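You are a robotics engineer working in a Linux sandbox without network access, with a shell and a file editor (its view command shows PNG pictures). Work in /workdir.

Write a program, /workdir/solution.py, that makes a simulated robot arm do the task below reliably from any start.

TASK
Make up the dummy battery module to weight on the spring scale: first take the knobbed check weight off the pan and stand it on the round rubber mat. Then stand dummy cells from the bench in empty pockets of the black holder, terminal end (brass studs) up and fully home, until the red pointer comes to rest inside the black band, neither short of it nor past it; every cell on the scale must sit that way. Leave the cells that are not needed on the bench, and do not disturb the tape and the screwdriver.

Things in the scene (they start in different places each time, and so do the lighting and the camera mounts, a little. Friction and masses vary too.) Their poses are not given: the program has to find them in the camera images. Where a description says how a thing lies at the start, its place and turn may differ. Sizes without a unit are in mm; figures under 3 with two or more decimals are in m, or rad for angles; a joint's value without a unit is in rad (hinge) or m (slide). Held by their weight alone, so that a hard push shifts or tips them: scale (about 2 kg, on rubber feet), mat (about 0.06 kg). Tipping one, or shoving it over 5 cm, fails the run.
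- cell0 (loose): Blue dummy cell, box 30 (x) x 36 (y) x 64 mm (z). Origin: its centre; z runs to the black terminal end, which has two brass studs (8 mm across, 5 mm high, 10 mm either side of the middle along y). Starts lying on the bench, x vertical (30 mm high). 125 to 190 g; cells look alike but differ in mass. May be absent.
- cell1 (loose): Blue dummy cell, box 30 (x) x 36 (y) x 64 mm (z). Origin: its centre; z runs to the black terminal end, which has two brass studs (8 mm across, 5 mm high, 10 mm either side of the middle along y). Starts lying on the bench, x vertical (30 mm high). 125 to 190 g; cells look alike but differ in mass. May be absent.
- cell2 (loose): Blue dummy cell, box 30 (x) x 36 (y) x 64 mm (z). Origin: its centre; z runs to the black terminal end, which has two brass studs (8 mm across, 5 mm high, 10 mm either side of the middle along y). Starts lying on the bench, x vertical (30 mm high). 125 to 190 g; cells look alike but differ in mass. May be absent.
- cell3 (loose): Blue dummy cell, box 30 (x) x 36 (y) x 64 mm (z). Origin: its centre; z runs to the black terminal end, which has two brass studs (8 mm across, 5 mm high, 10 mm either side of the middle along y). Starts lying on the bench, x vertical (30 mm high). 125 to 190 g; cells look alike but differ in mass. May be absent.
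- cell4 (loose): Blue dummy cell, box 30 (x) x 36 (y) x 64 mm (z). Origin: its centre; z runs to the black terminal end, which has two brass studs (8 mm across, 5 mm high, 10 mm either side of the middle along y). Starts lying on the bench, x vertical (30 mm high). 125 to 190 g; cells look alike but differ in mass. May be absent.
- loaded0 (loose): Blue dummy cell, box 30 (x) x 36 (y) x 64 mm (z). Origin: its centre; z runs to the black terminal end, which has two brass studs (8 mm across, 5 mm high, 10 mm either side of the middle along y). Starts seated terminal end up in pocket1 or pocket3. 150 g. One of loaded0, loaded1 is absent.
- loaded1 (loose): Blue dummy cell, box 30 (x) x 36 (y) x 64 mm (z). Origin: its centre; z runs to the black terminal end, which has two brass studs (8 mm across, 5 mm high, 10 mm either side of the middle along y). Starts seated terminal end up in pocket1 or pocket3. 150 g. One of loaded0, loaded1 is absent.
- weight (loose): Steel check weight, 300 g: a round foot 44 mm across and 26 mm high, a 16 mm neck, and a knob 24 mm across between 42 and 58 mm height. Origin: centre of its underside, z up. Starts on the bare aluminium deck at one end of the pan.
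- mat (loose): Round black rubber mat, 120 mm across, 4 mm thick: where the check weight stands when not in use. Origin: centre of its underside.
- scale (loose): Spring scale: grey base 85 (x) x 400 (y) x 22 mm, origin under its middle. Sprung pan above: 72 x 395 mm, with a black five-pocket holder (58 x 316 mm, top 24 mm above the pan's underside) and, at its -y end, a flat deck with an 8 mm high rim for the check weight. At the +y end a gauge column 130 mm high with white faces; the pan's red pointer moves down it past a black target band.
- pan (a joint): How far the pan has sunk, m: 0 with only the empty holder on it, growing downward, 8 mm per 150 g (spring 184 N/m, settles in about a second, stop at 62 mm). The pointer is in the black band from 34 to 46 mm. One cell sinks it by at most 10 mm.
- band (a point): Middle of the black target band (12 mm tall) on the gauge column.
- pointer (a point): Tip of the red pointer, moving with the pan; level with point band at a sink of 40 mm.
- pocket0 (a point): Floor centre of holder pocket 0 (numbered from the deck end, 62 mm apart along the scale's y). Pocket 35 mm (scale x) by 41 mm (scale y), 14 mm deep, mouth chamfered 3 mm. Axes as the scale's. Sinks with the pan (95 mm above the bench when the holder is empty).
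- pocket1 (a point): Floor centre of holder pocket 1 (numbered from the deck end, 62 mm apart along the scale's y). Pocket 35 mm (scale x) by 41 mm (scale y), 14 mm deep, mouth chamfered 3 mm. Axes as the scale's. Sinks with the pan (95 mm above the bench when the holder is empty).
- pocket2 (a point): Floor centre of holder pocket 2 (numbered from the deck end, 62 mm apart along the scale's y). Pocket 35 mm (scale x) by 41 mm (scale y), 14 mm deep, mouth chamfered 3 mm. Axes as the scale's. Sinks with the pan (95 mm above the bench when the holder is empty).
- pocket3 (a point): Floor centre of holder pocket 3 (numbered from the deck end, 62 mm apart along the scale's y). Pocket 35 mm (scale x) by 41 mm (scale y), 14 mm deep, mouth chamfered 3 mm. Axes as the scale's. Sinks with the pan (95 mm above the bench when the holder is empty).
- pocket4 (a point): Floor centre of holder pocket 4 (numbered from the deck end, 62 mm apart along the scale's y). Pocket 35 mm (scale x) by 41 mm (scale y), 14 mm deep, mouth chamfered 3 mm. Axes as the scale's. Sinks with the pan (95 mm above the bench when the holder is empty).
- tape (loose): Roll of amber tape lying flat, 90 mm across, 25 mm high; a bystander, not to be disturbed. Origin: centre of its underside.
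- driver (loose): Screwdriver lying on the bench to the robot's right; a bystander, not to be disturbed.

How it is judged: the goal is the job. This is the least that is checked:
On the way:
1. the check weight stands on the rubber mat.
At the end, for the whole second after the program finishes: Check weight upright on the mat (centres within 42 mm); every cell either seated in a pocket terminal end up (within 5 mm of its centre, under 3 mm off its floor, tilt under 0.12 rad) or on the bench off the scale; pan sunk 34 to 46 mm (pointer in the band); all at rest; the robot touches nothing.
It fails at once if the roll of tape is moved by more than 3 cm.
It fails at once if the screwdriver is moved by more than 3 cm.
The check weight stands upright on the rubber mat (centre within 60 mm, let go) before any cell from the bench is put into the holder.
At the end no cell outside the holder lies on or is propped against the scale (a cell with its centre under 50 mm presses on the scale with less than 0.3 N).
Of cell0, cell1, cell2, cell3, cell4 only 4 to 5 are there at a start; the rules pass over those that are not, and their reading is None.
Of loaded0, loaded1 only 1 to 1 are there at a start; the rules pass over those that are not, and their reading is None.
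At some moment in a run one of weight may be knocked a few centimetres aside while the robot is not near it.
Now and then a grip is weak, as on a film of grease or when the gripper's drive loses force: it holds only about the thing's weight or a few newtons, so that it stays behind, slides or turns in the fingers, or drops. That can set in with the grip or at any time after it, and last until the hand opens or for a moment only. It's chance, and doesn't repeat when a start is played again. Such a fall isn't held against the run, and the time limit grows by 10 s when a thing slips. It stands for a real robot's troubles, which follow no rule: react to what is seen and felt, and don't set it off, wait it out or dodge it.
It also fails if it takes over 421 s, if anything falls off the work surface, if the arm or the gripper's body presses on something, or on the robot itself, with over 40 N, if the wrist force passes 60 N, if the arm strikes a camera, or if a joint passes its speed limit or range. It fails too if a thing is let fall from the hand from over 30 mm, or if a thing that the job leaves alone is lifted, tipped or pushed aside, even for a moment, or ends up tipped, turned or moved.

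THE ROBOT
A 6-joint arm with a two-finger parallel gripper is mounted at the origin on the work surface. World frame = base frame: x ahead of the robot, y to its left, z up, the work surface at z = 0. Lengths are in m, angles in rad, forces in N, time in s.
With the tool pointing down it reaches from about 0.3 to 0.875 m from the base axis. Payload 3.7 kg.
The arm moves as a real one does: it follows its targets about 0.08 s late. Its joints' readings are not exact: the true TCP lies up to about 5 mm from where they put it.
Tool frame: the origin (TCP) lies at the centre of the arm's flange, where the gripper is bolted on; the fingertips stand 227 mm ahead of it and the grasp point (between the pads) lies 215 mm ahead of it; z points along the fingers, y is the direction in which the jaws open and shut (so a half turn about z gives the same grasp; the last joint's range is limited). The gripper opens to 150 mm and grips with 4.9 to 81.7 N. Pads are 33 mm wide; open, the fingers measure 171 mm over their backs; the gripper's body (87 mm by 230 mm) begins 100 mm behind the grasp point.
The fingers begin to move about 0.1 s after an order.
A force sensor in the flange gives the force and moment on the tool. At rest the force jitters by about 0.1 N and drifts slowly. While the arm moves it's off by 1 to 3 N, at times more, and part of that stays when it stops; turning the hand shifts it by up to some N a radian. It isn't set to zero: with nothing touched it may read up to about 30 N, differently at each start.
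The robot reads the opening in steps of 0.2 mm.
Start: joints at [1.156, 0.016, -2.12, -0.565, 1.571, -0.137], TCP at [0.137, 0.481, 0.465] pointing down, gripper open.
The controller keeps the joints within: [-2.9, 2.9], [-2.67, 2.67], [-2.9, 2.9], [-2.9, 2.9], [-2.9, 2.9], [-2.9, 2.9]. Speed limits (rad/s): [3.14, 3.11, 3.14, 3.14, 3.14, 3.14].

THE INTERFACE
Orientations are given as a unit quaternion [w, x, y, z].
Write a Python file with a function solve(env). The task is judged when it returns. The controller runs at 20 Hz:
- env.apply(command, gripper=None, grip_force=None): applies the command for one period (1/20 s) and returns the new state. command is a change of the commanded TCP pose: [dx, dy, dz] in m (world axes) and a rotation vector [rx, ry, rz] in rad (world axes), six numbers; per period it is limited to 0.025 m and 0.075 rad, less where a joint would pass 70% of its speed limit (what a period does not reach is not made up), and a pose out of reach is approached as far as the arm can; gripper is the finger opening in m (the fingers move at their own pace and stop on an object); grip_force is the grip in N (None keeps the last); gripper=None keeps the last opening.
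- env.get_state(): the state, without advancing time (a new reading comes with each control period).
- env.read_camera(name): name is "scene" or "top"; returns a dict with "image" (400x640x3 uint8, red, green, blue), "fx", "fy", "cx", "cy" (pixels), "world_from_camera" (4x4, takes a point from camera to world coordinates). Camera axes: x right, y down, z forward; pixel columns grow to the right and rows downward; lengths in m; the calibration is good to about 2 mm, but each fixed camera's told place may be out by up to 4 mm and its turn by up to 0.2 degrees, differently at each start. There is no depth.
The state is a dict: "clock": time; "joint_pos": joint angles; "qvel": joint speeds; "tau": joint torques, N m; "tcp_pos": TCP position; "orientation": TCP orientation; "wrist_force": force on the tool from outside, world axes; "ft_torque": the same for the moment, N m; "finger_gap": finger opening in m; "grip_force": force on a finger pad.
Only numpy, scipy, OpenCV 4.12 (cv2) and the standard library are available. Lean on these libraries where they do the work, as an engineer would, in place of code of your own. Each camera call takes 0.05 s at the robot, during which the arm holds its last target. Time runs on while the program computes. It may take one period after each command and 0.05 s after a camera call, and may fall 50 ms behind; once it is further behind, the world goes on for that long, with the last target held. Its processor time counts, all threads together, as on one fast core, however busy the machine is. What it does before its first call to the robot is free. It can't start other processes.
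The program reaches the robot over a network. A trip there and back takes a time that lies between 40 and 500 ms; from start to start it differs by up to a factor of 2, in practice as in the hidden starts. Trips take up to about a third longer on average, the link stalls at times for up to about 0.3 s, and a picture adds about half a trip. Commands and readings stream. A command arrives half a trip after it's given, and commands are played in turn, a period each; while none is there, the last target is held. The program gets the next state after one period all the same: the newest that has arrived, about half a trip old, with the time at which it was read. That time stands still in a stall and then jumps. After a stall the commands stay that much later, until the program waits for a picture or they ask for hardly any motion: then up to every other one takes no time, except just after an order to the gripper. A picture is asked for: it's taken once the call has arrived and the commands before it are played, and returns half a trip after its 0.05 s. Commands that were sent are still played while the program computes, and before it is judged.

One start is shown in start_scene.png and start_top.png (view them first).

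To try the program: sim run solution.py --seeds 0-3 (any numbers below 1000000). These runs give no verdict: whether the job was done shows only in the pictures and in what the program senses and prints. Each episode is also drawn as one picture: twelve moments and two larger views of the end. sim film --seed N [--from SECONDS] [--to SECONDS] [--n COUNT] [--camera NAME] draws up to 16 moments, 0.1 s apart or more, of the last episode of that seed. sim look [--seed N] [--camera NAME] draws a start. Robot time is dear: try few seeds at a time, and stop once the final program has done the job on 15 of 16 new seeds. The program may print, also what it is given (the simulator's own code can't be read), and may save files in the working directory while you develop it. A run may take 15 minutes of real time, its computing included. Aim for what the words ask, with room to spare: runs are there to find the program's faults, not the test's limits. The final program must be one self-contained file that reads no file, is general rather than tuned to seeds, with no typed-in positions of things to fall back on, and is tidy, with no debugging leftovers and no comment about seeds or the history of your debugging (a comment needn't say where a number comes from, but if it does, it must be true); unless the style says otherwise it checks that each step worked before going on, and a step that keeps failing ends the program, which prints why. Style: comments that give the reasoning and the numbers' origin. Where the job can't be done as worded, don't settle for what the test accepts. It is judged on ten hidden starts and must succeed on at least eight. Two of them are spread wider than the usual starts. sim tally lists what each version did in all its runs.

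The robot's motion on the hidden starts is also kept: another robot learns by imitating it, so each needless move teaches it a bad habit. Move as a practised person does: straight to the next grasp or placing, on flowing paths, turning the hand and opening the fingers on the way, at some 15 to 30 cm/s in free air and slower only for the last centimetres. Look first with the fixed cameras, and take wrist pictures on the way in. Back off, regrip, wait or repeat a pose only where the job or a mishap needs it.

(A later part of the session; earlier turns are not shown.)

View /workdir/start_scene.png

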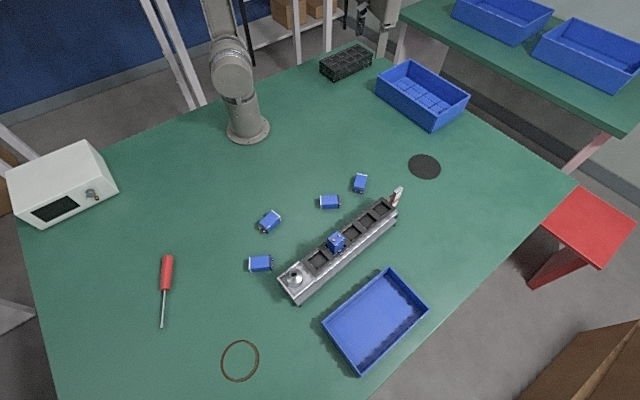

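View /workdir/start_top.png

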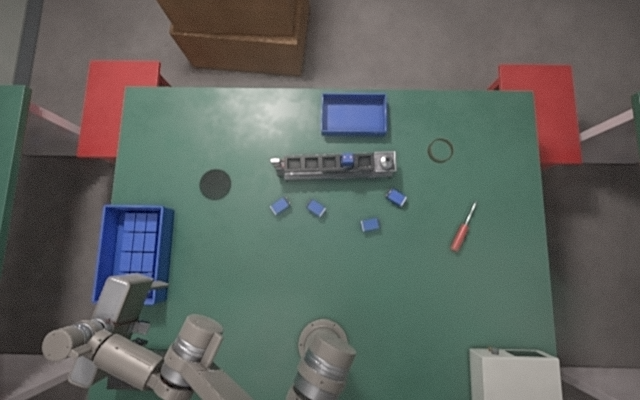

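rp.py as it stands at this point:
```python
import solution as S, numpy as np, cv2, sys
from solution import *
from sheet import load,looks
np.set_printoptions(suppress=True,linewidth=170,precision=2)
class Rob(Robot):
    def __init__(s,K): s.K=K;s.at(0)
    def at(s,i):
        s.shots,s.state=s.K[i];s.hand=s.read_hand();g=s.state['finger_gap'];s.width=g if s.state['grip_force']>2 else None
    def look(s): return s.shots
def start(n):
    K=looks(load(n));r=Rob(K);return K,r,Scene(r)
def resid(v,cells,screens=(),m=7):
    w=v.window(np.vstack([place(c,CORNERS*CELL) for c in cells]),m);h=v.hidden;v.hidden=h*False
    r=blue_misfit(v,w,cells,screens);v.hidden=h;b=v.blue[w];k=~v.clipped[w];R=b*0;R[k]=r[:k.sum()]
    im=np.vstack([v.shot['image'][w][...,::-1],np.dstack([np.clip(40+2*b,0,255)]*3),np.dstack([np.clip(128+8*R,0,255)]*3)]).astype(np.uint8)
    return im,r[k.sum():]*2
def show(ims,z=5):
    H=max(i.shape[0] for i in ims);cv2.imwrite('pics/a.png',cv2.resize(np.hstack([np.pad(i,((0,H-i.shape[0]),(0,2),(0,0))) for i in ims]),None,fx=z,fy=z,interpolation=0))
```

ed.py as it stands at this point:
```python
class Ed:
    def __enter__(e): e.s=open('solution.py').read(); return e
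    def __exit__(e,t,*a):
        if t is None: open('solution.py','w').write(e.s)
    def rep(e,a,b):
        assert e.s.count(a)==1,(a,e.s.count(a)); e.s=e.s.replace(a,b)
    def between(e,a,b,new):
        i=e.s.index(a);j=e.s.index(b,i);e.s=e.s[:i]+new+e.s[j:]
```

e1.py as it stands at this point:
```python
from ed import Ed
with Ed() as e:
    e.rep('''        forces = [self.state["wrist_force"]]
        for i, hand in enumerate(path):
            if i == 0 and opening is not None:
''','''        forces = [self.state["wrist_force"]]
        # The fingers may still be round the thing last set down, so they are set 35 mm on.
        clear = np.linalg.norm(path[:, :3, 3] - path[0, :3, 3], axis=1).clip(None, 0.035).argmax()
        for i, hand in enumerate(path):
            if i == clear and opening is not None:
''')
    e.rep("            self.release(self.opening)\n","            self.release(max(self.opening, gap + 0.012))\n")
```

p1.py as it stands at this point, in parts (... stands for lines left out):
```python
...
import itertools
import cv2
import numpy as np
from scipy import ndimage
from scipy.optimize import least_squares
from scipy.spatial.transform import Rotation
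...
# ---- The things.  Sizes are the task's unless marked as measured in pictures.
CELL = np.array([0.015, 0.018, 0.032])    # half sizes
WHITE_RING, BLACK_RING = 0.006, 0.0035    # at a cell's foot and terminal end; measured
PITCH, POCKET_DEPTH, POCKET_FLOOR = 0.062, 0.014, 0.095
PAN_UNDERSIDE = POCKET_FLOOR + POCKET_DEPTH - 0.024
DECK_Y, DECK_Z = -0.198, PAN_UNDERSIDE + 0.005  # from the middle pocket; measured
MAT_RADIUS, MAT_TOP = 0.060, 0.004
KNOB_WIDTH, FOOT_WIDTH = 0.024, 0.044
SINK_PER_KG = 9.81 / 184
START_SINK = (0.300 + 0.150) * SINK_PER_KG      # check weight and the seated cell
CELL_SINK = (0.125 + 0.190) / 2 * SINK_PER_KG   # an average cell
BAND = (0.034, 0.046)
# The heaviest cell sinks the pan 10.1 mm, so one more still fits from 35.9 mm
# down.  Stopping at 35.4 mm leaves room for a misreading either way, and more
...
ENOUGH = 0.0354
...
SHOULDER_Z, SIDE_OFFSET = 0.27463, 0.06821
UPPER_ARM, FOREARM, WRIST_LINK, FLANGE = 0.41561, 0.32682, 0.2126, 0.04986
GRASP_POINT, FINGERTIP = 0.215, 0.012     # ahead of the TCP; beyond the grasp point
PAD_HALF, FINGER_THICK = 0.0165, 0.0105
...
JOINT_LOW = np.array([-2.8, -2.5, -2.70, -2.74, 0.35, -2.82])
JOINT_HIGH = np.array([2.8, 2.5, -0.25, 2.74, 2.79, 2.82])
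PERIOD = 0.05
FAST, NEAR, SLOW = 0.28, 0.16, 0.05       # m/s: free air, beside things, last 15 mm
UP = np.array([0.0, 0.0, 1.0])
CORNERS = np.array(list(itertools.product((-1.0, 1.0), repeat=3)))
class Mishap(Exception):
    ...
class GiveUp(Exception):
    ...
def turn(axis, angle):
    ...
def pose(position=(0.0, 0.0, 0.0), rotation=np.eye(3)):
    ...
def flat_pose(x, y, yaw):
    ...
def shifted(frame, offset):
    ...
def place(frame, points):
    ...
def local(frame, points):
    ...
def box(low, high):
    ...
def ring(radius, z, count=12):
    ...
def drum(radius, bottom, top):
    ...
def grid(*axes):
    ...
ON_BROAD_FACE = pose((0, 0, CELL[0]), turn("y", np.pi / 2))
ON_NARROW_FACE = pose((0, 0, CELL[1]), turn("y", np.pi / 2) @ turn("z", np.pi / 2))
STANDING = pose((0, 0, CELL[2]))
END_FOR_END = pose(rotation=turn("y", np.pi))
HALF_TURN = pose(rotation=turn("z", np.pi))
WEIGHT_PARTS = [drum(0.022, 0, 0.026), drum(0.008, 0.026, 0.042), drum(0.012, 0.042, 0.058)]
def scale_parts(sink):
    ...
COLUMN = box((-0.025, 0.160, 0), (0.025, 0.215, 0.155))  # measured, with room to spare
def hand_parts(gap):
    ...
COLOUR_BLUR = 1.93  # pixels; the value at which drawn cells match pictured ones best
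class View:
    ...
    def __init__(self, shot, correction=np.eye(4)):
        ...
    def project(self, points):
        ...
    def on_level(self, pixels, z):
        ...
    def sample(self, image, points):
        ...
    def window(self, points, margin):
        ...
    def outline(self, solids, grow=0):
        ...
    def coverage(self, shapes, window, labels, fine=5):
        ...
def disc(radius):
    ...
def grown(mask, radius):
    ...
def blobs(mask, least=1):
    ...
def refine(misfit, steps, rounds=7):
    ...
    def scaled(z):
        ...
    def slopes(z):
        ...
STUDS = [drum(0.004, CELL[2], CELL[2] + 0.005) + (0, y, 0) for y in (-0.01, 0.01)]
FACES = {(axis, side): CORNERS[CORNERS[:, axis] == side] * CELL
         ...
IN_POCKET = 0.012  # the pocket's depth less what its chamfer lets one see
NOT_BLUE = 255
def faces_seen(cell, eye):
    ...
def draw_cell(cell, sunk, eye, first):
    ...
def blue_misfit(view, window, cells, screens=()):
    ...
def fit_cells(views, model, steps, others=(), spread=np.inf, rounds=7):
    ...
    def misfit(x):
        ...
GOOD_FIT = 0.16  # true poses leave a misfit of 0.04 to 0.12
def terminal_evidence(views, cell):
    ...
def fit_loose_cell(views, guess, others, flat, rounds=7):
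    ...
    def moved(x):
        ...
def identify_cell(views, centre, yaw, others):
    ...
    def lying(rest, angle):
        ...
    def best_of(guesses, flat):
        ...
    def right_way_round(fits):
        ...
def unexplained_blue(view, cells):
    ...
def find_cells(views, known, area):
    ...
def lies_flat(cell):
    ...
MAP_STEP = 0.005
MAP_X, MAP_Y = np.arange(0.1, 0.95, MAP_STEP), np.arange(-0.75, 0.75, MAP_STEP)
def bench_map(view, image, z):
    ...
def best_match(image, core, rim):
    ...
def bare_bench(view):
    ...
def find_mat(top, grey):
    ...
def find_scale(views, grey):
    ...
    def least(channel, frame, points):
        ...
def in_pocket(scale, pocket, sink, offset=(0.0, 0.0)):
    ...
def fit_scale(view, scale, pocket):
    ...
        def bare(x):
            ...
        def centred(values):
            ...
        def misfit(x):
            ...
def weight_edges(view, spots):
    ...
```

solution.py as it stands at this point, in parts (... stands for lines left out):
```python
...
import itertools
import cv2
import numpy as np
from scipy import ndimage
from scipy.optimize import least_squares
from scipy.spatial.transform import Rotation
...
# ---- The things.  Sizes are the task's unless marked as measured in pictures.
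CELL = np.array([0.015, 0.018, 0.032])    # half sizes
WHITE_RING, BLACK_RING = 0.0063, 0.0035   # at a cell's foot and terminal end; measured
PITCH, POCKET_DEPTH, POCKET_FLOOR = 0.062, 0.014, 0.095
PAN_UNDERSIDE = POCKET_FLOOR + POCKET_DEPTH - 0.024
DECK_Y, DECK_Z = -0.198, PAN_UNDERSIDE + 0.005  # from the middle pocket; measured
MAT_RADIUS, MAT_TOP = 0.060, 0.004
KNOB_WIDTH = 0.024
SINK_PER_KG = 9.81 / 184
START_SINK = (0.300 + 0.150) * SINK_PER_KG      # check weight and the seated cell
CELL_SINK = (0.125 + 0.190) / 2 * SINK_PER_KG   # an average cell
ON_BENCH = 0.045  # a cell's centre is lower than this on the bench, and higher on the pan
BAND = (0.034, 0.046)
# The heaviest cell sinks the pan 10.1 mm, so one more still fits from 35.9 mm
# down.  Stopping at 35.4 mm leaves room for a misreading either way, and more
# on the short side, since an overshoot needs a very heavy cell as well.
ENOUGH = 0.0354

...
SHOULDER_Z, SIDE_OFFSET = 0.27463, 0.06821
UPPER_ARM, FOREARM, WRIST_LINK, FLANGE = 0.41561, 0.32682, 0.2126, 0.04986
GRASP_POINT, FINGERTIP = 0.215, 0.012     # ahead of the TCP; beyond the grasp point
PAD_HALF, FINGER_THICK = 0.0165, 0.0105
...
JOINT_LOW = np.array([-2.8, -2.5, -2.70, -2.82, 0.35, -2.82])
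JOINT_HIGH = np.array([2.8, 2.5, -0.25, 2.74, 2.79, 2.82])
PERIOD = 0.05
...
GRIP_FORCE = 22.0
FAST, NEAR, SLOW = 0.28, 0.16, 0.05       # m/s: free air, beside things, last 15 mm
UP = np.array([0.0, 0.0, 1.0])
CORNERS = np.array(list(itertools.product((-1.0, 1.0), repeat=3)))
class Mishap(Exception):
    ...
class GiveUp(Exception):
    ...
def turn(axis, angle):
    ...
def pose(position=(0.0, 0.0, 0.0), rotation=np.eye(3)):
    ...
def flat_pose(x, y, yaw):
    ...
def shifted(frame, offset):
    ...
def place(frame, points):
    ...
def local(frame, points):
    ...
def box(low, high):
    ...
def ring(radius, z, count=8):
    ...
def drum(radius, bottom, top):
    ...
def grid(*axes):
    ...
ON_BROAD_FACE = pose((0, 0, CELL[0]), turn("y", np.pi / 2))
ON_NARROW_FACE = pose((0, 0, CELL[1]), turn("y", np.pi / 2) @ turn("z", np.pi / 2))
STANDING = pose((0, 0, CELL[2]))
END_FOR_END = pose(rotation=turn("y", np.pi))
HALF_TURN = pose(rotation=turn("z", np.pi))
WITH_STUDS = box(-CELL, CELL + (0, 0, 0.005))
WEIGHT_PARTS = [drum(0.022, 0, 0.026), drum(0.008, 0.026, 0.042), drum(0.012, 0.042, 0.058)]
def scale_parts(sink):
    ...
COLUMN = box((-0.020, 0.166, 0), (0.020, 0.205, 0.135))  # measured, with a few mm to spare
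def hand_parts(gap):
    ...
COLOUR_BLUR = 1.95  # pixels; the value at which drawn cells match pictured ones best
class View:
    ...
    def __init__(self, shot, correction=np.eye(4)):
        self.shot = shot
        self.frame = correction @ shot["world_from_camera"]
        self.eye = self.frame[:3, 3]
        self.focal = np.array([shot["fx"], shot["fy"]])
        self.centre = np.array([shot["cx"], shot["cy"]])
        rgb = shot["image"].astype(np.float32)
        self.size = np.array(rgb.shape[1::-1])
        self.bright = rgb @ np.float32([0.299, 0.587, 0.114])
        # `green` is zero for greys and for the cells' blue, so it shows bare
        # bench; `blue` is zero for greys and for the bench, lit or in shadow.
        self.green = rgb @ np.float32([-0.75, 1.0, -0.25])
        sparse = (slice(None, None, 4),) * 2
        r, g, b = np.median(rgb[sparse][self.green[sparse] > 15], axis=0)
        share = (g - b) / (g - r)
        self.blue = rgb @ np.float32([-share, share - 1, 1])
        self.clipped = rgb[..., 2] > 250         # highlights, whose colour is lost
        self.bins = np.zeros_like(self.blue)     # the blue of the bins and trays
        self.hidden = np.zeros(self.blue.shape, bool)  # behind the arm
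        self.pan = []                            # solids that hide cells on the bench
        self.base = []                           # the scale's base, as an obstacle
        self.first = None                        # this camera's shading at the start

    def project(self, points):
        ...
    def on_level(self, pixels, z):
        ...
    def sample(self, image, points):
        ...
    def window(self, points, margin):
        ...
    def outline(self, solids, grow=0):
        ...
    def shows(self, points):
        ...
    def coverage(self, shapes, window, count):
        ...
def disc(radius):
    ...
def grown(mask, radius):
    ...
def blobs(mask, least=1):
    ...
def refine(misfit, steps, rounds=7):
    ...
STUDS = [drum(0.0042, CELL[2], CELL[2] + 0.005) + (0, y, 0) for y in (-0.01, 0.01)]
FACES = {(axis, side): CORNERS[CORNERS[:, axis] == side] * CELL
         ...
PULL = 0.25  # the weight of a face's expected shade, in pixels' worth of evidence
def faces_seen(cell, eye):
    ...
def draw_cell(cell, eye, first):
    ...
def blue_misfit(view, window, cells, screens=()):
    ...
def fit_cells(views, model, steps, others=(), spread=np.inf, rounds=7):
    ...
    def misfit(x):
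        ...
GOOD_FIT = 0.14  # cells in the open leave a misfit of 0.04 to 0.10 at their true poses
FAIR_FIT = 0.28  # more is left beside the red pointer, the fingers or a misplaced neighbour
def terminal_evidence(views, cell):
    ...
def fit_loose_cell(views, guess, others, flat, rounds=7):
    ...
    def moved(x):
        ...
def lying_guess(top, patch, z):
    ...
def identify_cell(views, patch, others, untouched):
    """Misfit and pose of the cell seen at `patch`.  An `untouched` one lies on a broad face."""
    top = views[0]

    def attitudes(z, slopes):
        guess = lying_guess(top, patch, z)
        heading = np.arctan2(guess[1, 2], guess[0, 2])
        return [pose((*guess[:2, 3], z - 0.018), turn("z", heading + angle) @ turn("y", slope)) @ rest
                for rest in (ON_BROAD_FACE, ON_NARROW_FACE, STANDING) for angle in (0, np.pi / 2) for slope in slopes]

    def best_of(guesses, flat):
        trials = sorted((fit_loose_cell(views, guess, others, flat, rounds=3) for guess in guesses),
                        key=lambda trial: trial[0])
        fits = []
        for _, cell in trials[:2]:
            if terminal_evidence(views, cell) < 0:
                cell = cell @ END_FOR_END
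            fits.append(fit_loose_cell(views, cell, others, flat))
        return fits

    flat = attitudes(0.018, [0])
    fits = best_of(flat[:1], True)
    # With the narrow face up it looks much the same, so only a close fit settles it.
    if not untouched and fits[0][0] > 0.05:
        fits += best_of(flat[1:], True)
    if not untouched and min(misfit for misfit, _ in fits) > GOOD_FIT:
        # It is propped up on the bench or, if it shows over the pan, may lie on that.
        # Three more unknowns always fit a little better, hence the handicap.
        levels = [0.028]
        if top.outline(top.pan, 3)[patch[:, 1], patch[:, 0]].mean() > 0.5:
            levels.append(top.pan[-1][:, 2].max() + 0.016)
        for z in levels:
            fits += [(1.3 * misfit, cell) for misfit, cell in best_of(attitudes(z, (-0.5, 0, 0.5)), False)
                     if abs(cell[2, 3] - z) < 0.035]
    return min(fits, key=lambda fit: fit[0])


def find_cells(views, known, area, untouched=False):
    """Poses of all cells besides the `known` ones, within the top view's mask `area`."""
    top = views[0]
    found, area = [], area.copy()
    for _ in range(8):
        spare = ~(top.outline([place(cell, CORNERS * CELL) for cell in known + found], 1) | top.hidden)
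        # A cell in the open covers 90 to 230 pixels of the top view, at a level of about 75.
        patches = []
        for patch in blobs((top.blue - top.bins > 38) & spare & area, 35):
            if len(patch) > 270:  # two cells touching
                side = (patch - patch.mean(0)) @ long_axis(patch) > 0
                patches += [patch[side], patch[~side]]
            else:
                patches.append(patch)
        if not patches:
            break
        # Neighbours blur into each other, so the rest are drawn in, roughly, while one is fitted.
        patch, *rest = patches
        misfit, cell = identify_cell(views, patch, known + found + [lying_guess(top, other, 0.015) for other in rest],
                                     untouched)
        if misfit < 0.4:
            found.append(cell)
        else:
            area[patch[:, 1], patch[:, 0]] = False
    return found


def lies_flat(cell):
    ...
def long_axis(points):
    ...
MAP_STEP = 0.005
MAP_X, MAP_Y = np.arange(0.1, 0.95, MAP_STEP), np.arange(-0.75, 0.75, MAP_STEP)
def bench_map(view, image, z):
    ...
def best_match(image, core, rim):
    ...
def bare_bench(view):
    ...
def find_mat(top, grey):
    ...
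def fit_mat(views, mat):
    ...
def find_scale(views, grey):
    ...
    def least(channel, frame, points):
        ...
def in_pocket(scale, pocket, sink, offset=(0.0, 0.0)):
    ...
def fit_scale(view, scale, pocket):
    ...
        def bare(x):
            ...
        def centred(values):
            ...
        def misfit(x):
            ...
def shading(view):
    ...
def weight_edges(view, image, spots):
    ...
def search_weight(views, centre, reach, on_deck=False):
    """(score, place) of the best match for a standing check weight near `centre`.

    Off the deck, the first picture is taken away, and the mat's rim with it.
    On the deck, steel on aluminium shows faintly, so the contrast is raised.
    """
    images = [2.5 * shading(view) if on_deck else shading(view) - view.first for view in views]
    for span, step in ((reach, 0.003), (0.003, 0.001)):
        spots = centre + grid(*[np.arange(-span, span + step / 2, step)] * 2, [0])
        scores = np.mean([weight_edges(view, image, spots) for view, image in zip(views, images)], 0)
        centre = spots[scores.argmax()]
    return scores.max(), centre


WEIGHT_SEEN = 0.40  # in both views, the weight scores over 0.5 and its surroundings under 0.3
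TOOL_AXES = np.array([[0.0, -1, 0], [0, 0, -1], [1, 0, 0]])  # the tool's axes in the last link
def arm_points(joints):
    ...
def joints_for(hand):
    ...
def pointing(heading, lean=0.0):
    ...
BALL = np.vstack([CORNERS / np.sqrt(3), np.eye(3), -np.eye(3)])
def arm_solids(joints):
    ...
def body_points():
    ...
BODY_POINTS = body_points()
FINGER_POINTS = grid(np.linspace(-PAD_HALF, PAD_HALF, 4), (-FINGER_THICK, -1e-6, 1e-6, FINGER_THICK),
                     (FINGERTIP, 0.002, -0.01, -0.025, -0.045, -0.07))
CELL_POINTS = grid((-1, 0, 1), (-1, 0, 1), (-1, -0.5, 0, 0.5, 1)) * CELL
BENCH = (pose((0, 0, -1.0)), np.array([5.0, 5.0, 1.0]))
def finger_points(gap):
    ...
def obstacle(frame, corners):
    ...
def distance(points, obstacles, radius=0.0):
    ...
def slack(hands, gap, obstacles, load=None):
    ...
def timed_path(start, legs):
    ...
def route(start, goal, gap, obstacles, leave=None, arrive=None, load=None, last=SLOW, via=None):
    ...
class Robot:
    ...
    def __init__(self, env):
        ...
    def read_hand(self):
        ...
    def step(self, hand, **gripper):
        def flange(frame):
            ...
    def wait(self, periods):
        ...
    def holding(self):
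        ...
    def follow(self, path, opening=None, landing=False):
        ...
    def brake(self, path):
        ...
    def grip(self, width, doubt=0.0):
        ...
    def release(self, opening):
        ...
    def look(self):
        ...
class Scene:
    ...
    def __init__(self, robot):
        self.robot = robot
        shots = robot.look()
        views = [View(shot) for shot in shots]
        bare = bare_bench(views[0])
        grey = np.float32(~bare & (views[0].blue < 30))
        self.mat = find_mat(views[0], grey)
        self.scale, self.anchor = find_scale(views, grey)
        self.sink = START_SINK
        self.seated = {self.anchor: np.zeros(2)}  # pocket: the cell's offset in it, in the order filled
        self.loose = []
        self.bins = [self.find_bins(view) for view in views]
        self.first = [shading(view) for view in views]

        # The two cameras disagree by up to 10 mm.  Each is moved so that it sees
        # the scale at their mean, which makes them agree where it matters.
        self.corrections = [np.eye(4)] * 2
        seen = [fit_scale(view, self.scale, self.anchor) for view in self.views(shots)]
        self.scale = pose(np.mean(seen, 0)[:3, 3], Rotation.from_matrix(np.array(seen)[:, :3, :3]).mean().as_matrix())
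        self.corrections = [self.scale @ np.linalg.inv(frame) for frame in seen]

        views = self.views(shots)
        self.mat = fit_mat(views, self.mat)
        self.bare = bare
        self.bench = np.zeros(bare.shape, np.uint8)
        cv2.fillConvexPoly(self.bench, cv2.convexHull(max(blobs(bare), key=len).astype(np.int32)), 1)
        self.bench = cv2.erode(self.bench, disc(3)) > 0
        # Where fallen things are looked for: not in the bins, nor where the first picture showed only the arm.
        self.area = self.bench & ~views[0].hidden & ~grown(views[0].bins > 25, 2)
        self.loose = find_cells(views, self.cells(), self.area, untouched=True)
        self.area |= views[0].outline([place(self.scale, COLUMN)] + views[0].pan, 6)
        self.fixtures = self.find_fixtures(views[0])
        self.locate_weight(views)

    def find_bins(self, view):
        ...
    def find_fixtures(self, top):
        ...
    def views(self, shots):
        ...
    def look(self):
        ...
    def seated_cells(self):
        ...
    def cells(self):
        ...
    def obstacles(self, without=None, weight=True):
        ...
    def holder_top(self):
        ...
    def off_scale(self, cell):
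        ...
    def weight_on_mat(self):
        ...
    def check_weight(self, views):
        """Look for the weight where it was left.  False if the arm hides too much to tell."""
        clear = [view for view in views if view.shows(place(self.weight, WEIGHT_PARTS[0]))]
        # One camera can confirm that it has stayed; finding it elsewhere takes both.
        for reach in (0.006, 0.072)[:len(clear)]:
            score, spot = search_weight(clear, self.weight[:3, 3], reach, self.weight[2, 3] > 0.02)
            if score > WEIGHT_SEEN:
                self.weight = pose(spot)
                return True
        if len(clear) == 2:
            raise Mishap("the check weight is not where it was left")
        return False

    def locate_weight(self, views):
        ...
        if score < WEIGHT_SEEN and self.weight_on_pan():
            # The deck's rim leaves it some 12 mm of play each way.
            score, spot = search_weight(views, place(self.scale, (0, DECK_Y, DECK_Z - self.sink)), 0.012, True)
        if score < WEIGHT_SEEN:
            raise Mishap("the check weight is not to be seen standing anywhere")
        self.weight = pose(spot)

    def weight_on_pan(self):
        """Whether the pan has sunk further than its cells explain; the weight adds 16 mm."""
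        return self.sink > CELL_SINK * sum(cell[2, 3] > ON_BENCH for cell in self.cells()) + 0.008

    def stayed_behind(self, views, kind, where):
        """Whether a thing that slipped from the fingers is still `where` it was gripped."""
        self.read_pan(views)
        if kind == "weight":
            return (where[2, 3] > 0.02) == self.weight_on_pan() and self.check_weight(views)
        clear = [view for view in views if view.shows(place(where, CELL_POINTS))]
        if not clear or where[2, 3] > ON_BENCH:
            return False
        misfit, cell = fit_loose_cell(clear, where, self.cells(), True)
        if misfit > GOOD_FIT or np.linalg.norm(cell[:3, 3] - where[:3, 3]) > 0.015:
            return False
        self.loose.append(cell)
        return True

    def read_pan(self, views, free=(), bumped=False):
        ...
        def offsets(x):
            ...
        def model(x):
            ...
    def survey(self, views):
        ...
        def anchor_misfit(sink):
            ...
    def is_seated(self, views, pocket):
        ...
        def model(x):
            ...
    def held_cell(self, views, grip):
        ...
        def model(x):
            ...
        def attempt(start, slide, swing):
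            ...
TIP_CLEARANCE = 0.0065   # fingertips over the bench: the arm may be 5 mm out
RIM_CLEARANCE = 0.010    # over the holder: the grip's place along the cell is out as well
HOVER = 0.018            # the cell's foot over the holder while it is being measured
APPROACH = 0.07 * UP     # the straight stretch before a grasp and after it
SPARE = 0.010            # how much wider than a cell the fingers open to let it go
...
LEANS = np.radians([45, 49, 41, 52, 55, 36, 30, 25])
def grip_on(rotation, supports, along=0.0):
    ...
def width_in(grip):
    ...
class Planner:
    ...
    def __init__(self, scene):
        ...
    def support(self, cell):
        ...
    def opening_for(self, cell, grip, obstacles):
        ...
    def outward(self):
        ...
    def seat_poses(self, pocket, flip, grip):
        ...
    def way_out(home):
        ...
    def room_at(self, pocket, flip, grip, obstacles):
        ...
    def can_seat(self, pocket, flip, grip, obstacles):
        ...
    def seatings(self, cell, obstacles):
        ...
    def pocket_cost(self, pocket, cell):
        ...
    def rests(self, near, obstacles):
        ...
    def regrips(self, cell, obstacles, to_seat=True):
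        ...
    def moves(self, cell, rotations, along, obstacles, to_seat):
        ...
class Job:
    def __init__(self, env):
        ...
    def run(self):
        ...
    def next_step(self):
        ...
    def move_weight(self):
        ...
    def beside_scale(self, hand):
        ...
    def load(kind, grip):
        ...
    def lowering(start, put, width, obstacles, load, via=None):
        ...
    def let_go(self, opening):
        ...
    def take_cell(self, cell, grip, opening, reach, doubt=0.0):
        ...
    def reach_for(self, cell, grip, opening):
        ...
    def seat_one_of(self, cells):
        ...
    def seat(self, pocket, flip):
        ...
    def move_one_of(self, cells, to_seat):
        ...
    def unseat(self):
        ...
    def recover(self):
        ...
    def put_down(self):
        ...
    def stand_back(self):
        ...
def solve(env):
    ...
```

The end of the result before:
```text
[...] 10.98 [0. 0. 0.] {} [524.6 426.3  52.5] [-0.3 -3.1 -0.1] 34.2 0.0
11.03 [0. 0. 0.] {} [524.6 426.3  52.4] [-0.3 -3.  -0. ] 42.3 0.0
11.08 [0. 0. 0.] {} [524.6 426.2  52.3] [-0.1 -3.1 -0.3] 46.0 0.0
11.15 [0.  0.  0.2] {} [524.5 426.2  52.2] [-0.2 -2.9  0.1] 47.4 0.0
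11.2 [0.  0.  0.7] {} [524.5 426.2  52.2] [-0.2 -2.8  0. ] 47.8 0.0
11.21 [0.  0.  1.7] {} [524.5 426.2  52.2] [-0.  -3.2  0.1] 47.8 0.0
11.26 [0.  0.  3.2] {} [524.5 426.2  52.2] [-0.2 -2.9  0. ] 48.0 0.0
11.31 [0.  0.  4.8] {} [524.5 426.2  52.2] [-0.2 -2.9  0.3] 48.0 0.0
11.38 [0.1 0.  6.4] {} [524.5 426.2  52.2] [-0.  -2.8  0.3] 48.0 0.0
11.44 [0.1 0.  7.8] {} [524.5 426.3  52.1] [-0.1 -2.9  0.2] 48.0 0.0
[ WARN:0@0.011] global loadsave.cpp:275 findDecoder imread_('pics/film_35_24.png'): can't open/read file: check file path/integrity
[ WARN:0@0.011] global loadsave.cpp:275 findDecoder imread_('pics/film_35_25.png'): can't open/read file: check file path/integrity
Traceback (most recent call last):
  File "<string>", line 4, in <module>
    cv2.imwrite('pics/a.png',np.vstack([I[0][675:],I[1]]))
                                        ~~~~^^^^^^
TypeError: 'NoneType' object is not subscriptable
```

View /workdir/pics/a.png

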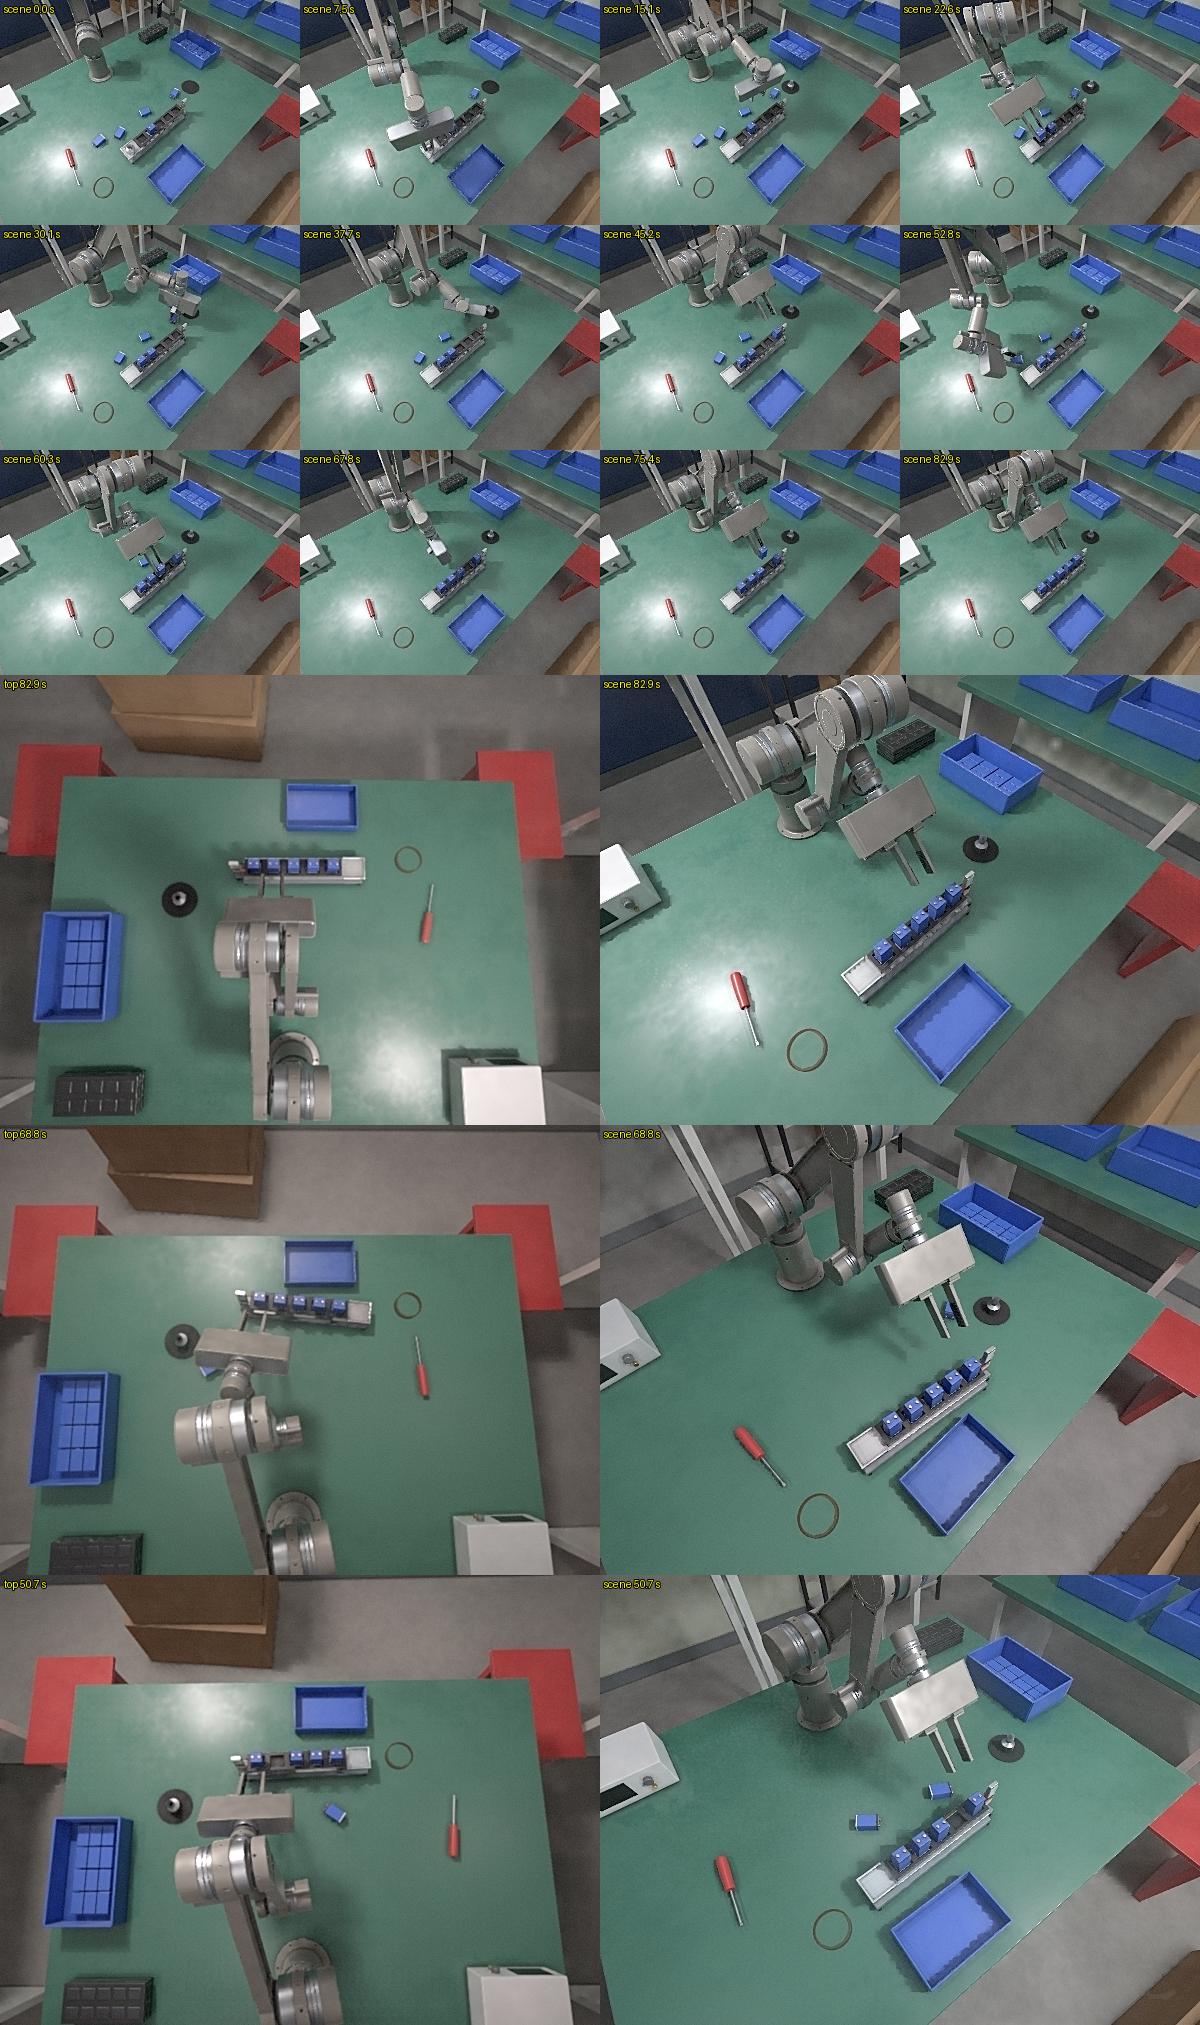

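```bash
cd /workdir && ls -t pics | head -4; cat > t27.py <<'E'
from rp import *
K,r,sc=start(20)
ow=S.search_weight
def f(*a,**k):
    o=ow(*a,**k);print('   ',a[1],a[2],round(o[0],2),o[1]);return o
S.search_weight=f
print(sc.mat)
r.at(2)
try: sc.survey(sc.look())
except Mishap as m: print(m)
T=[]
for i in (0,1,2):
    r.at(i);row=[]
    for v in sc.look():
        u=v.project(sc.mat).astype(int);row.append(v.shot['image'][u[1]-45:u[1]+45,u[0]-50:u[0]+50,::-1])
    T.append(np.vstack(row))
cv2.imwrite('pics/a.png',cv2.resize(np.hstack(T),None,fx=5,fy=5,interpolation=cv2.INTER_CUBIC))
E
python3 t27.py
```

View /workdir/pics/a.png

```text
film_36_25.png
film_36_24.png
film_34_23.png
a.png
[0.52 0.43 0.  ]
    [0.52 0.43 0.  ] 0.072 0.11 [0.49 0.48 0.  ]
    [ 1.11 -0.37  0.  ] 0.024 0.01 [ 1.1  -0.38  0.  ]
    [ 1.11 -0.07  0.  ] 0.024 0.01 [ 1.11 -0.09  0.  ]
    [0.62 0.06 0.  ] 0.024 0.06 [0.61 0.06 0.  ]
    [0.49 0.49 0.  ] 0.024 0.11 [0.49 0.48 0.  ]
the check weight is not to be seen standing anywhere
```

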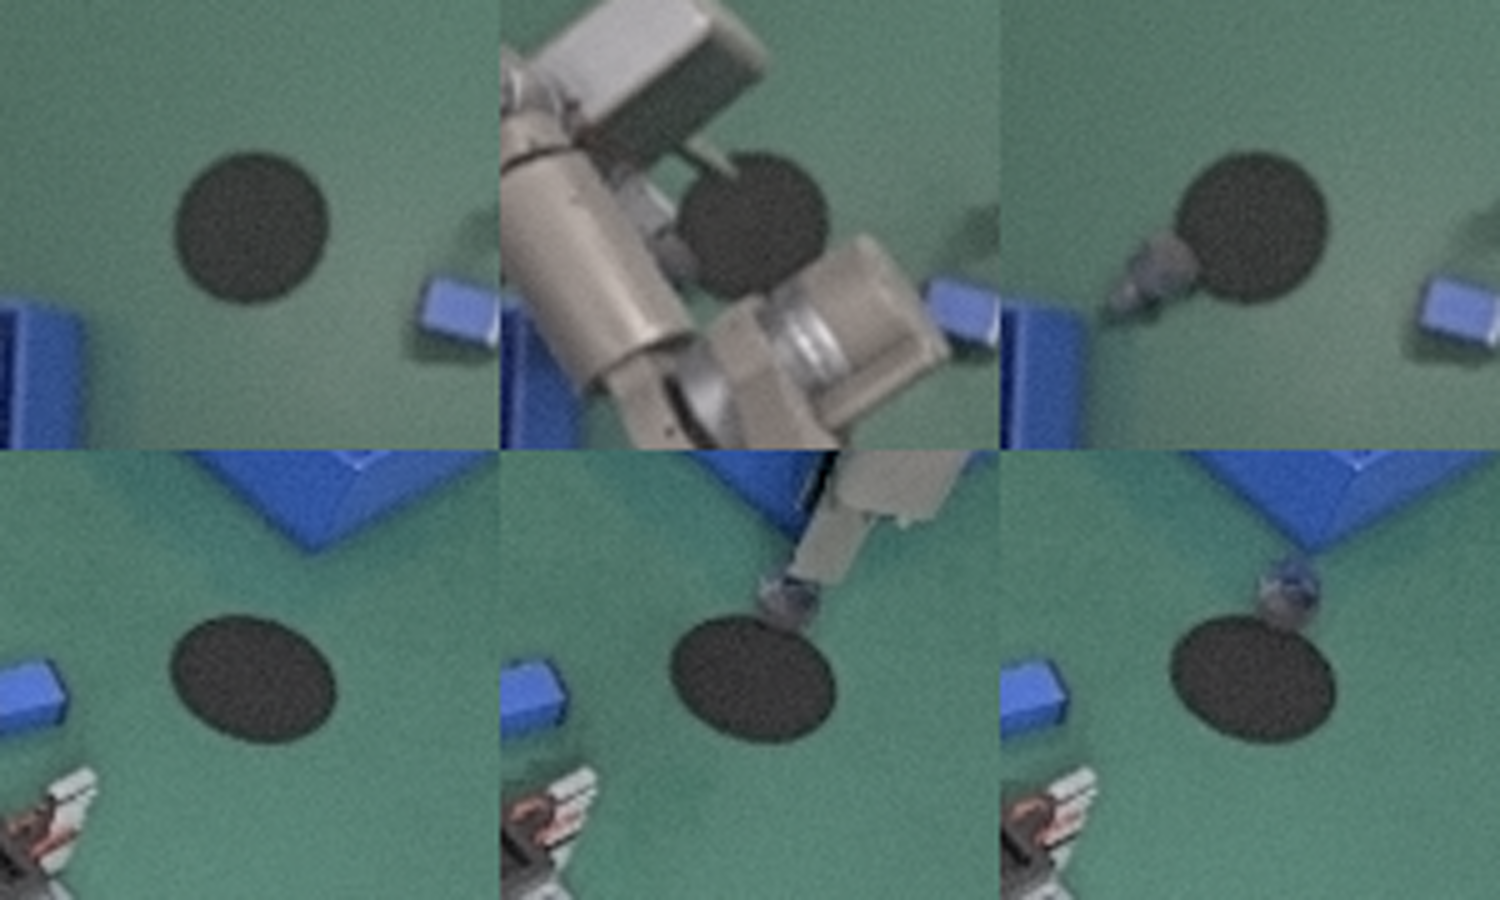

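```bash
cd /workdir && cat > e1.py <<'E'
from ed import Ed
with Ed() as e:
    e.rep("# this camera's shading at the start","# this camera's view at the start")
    e.rep("shading(view) - view.first for view","shading(view) - shading(view.first) for view")
    e.rep("self.first = [shading(view) for view in views]","self.first = views")
    e.rep('''under 0.3

''','''under 0.3


def steel_showing(view, mat):
    """How much of each pixel has turned to steel since the first picture, and how much could.

    Steel takes the green from the bench, which a shadow hardly does, and is brighter than the mat.
    """
    def blurred(image):
        return cv2.GaussianBlur(np.float32(image), (13, 13), COLOUR_BLUR)

    before, now = (seen.green / blurred(seen.bright + 10) for seen in (view.first, view))
    usual = np.median(before[view.first.green > 15])
    on_mat = view.outline([mat + ring(MAT_RADIUS, 0, 32)])
    brighter = ((shading(view) - shading(view.first) - 0.1) / 0.15).clip(0, 1)
    return (((before - now) / usual).clip(0) + blurred(brighter * on_mat),
            (before / usual).clip(0) + blurred(on_mat))


def fit_fallen_weight(views, steel, spot):
    """Misfit and pose of the weight near `spot`, standing or lying on its foot's side, by its outline."""
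    windows = [view.window(spot + 0.045 * CORNERS, 2) for view in views]
    signal = np.linalg.norm(np.concatenate([seen[window].ravel() for (seen, _), window in zip(steel, windows)]))

    def fit(heading, rest):
        def model(x):
            return pose(spot + (x[0], x[1], 0), turn("z", heading + x[2])) @ rest

        def misfit(x):
            shapes = [(place(model(x), part), 1) for part in WEIGHT_PARTS]
            return np.concatenate([(seen[window] - could[window] * view.coverage(shapes, window, 2)[..., 1]).ravel()
                                   for view, (seen, could), window in zip(views, steel, windows)])

        x, left = refine(misfit, (0.001, 0.001, 0.04))
        return np.linalg.norm(left) / signal, model(x)

    lying = pose((-0.020, 0, FOOT_WIDTH / 2), turn("y", np.pi / 2))  # its bulk centred on the spot
    return min([fit(0, np.eye(4))] + [fit(heading, lying) for heading in np.arange(6) * np.pi / 3],
               key=lambda found: found[0])

''')
    e.rep("KNOB_WIDTH = 0.024","KNOB_WIDTH, FOOT_WIDTH = 0.024, 0.044")
    e.between('''        top = views[0]
        places = [(self.mat, 0.072)]''','''    def weight_on_pan''','''        score, spot = search_weight(views, self.mat, 0.072)
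        if score < WEIGHT_SEEN and self.weight_on_pan():
            # The deck's rim leaves it some 12 mm of play each way.
            score, spot = search_weight(views, place(self.scale, (0, DECK_Y, DECK_Z - self.sink)), 0.012, True)
        self.weight = pose(spot) if score > WEIGHT_SEEN else self.fallen_weight(views)

    def fallen_weight(self, views):
        steel = []
        for view in views:
            known = [place(cell, CORNERS * CELL) for cell in self.cells()] + view.pan
            clear = ~(view.outline(known, 2) | view.hidden)
            steel.append([image * clear for image in steel_showing(view, self.mat)])
        fits = []
        # The weight covers 120 pixels or more of the top view, unless partly hidden.
        for patch in blobs((steel[0][0] > 0.5) & self.area, 50):
            spot = views[0].on_level(patch.mean(0), 0.025)
            spot[2] = MAT_TOP * (np.linalg.norm((spot - self.mat)[:2]) < MAT_RADIUS)
            fits.append(fit_fallen_weight(views, steel, spot))
        misfit, weight = min(fits, key=lambda found: found[0], default=(1, None))
        if misfit > 0.5:
            raise Mishap("the check weight is not to be seen anywhere")
        return weight

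''')
    e.rep("self.weight[2, 3] > 0.02)\n            if score","self.weight[2, 3] > ON_BENCH)\n            if score")
    e.rep("(where[2, 3] > 0.02) == self","(where[2, 3] > ON_BENCH) == self")
    e.rep("ON_BENCH = 0.045  # a cell's centre is lower than this on the bench, and higher on the pan",
          "ON_BENCH = 0.045  # a cell's centre or the weight's foot is lower than this on the bench, higher on the pan")
E
python3 e1.py; cat > t28.py <<'E'
from rp import *
import time
of=S.fit_fallen_weight;orf=S.refine
ims=[]
def f(views,steel,spot):
    t=time.time();m,w=of(views,steel,spot);print('    ',spot,round(m,2),w[:3,3]*1e3,w[:3,2],round(time.time()-t,2))
    for v,(seen,could) in zip(views,steel):
        win=v.window(spot+.06*CORNERS,2);sh=v.coverage([(place(w,p),1) for p in WEIGHT_PARTS],win,2)[...,1]
        g=lambda a:np.dstack([np.clip(a,0,255)]*3)
        ims.append(np.vstack([v.shot['image'][win][...,::-1],g(200*seen[win]),g(128+128*(seen[win]-could[win]*sh))]).astype(np.uint8))
    return m,w
S.fit_fallen_weight=f
for n,i in ((20,2),(21,2),(18,8),(7,3)):
    K,r,sc=start(n);r.at(i);print(n,round(r.state['joint_pos'][0],1),sc.mat)
    sc.survey(sc.look());print('  ->',sc.weight[:3,3]*1e3)
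    if n not in(20,21): sc.fallen_weight(sc.look())
show(ims,4)
E
python3 t28.py
```

View /workdir/pics/a.png

```text
20 1.0 [0.52 0.43 0.  ]
     [0.49 0.49 0.  ] 0.19 [501.51 473.87  22.  ] [-0.6  0.8  0. ] 0.07
  -> [501.51 473.87  22.  ]
21 1.0 [0.57 0.4  0.  ]
     [0.57 0.23 0.  ] 0.34 [571.02 231.18   0.  ] [0. 0. 1.] 0.08
  -> [571.02 231.18   0.  ]
18 1.0 [0.52 0.4  0.  ]
  -> [486. 397.   4.]
     [0.49 0.4  0.  ] 0.5 [483.5  402.15   4.  ] [0. 0. 1.] 0.09
     [0.23 0.51 0.  ] 0.82 [250.69 543.01  22.  ] [-0.75 -0.66  0.  ] 0.09
     [0.12 0.53 0.  ] 0.68 [139.91 552.3   22.  ] [-0.73 -0.68  0.  ] 0.09
7 -1.3 [0.54 0.36 0.  ]
  -> [546. 356.   4.]
     [0.54 0.35 0.  ] 0.82 [566.58 386.48  26.  ] [-0.62 -0.79  0.  ] 0.12
Traceback (most recent call last):
  File "/workdir/t28.py", line 16, in <module>
    if n not in(20,21): sc.fallen_weight(sc.look())
                        ~~~~~~~~~~~~~~~~^^^^^^^^^^^
  File "/workdir/solution.py", line 1118, in fallen_weight
    raise Mishap("the check weight is not to be seen anywhere")
solution.Mishap: the check weight is not to be seen anywhere
```

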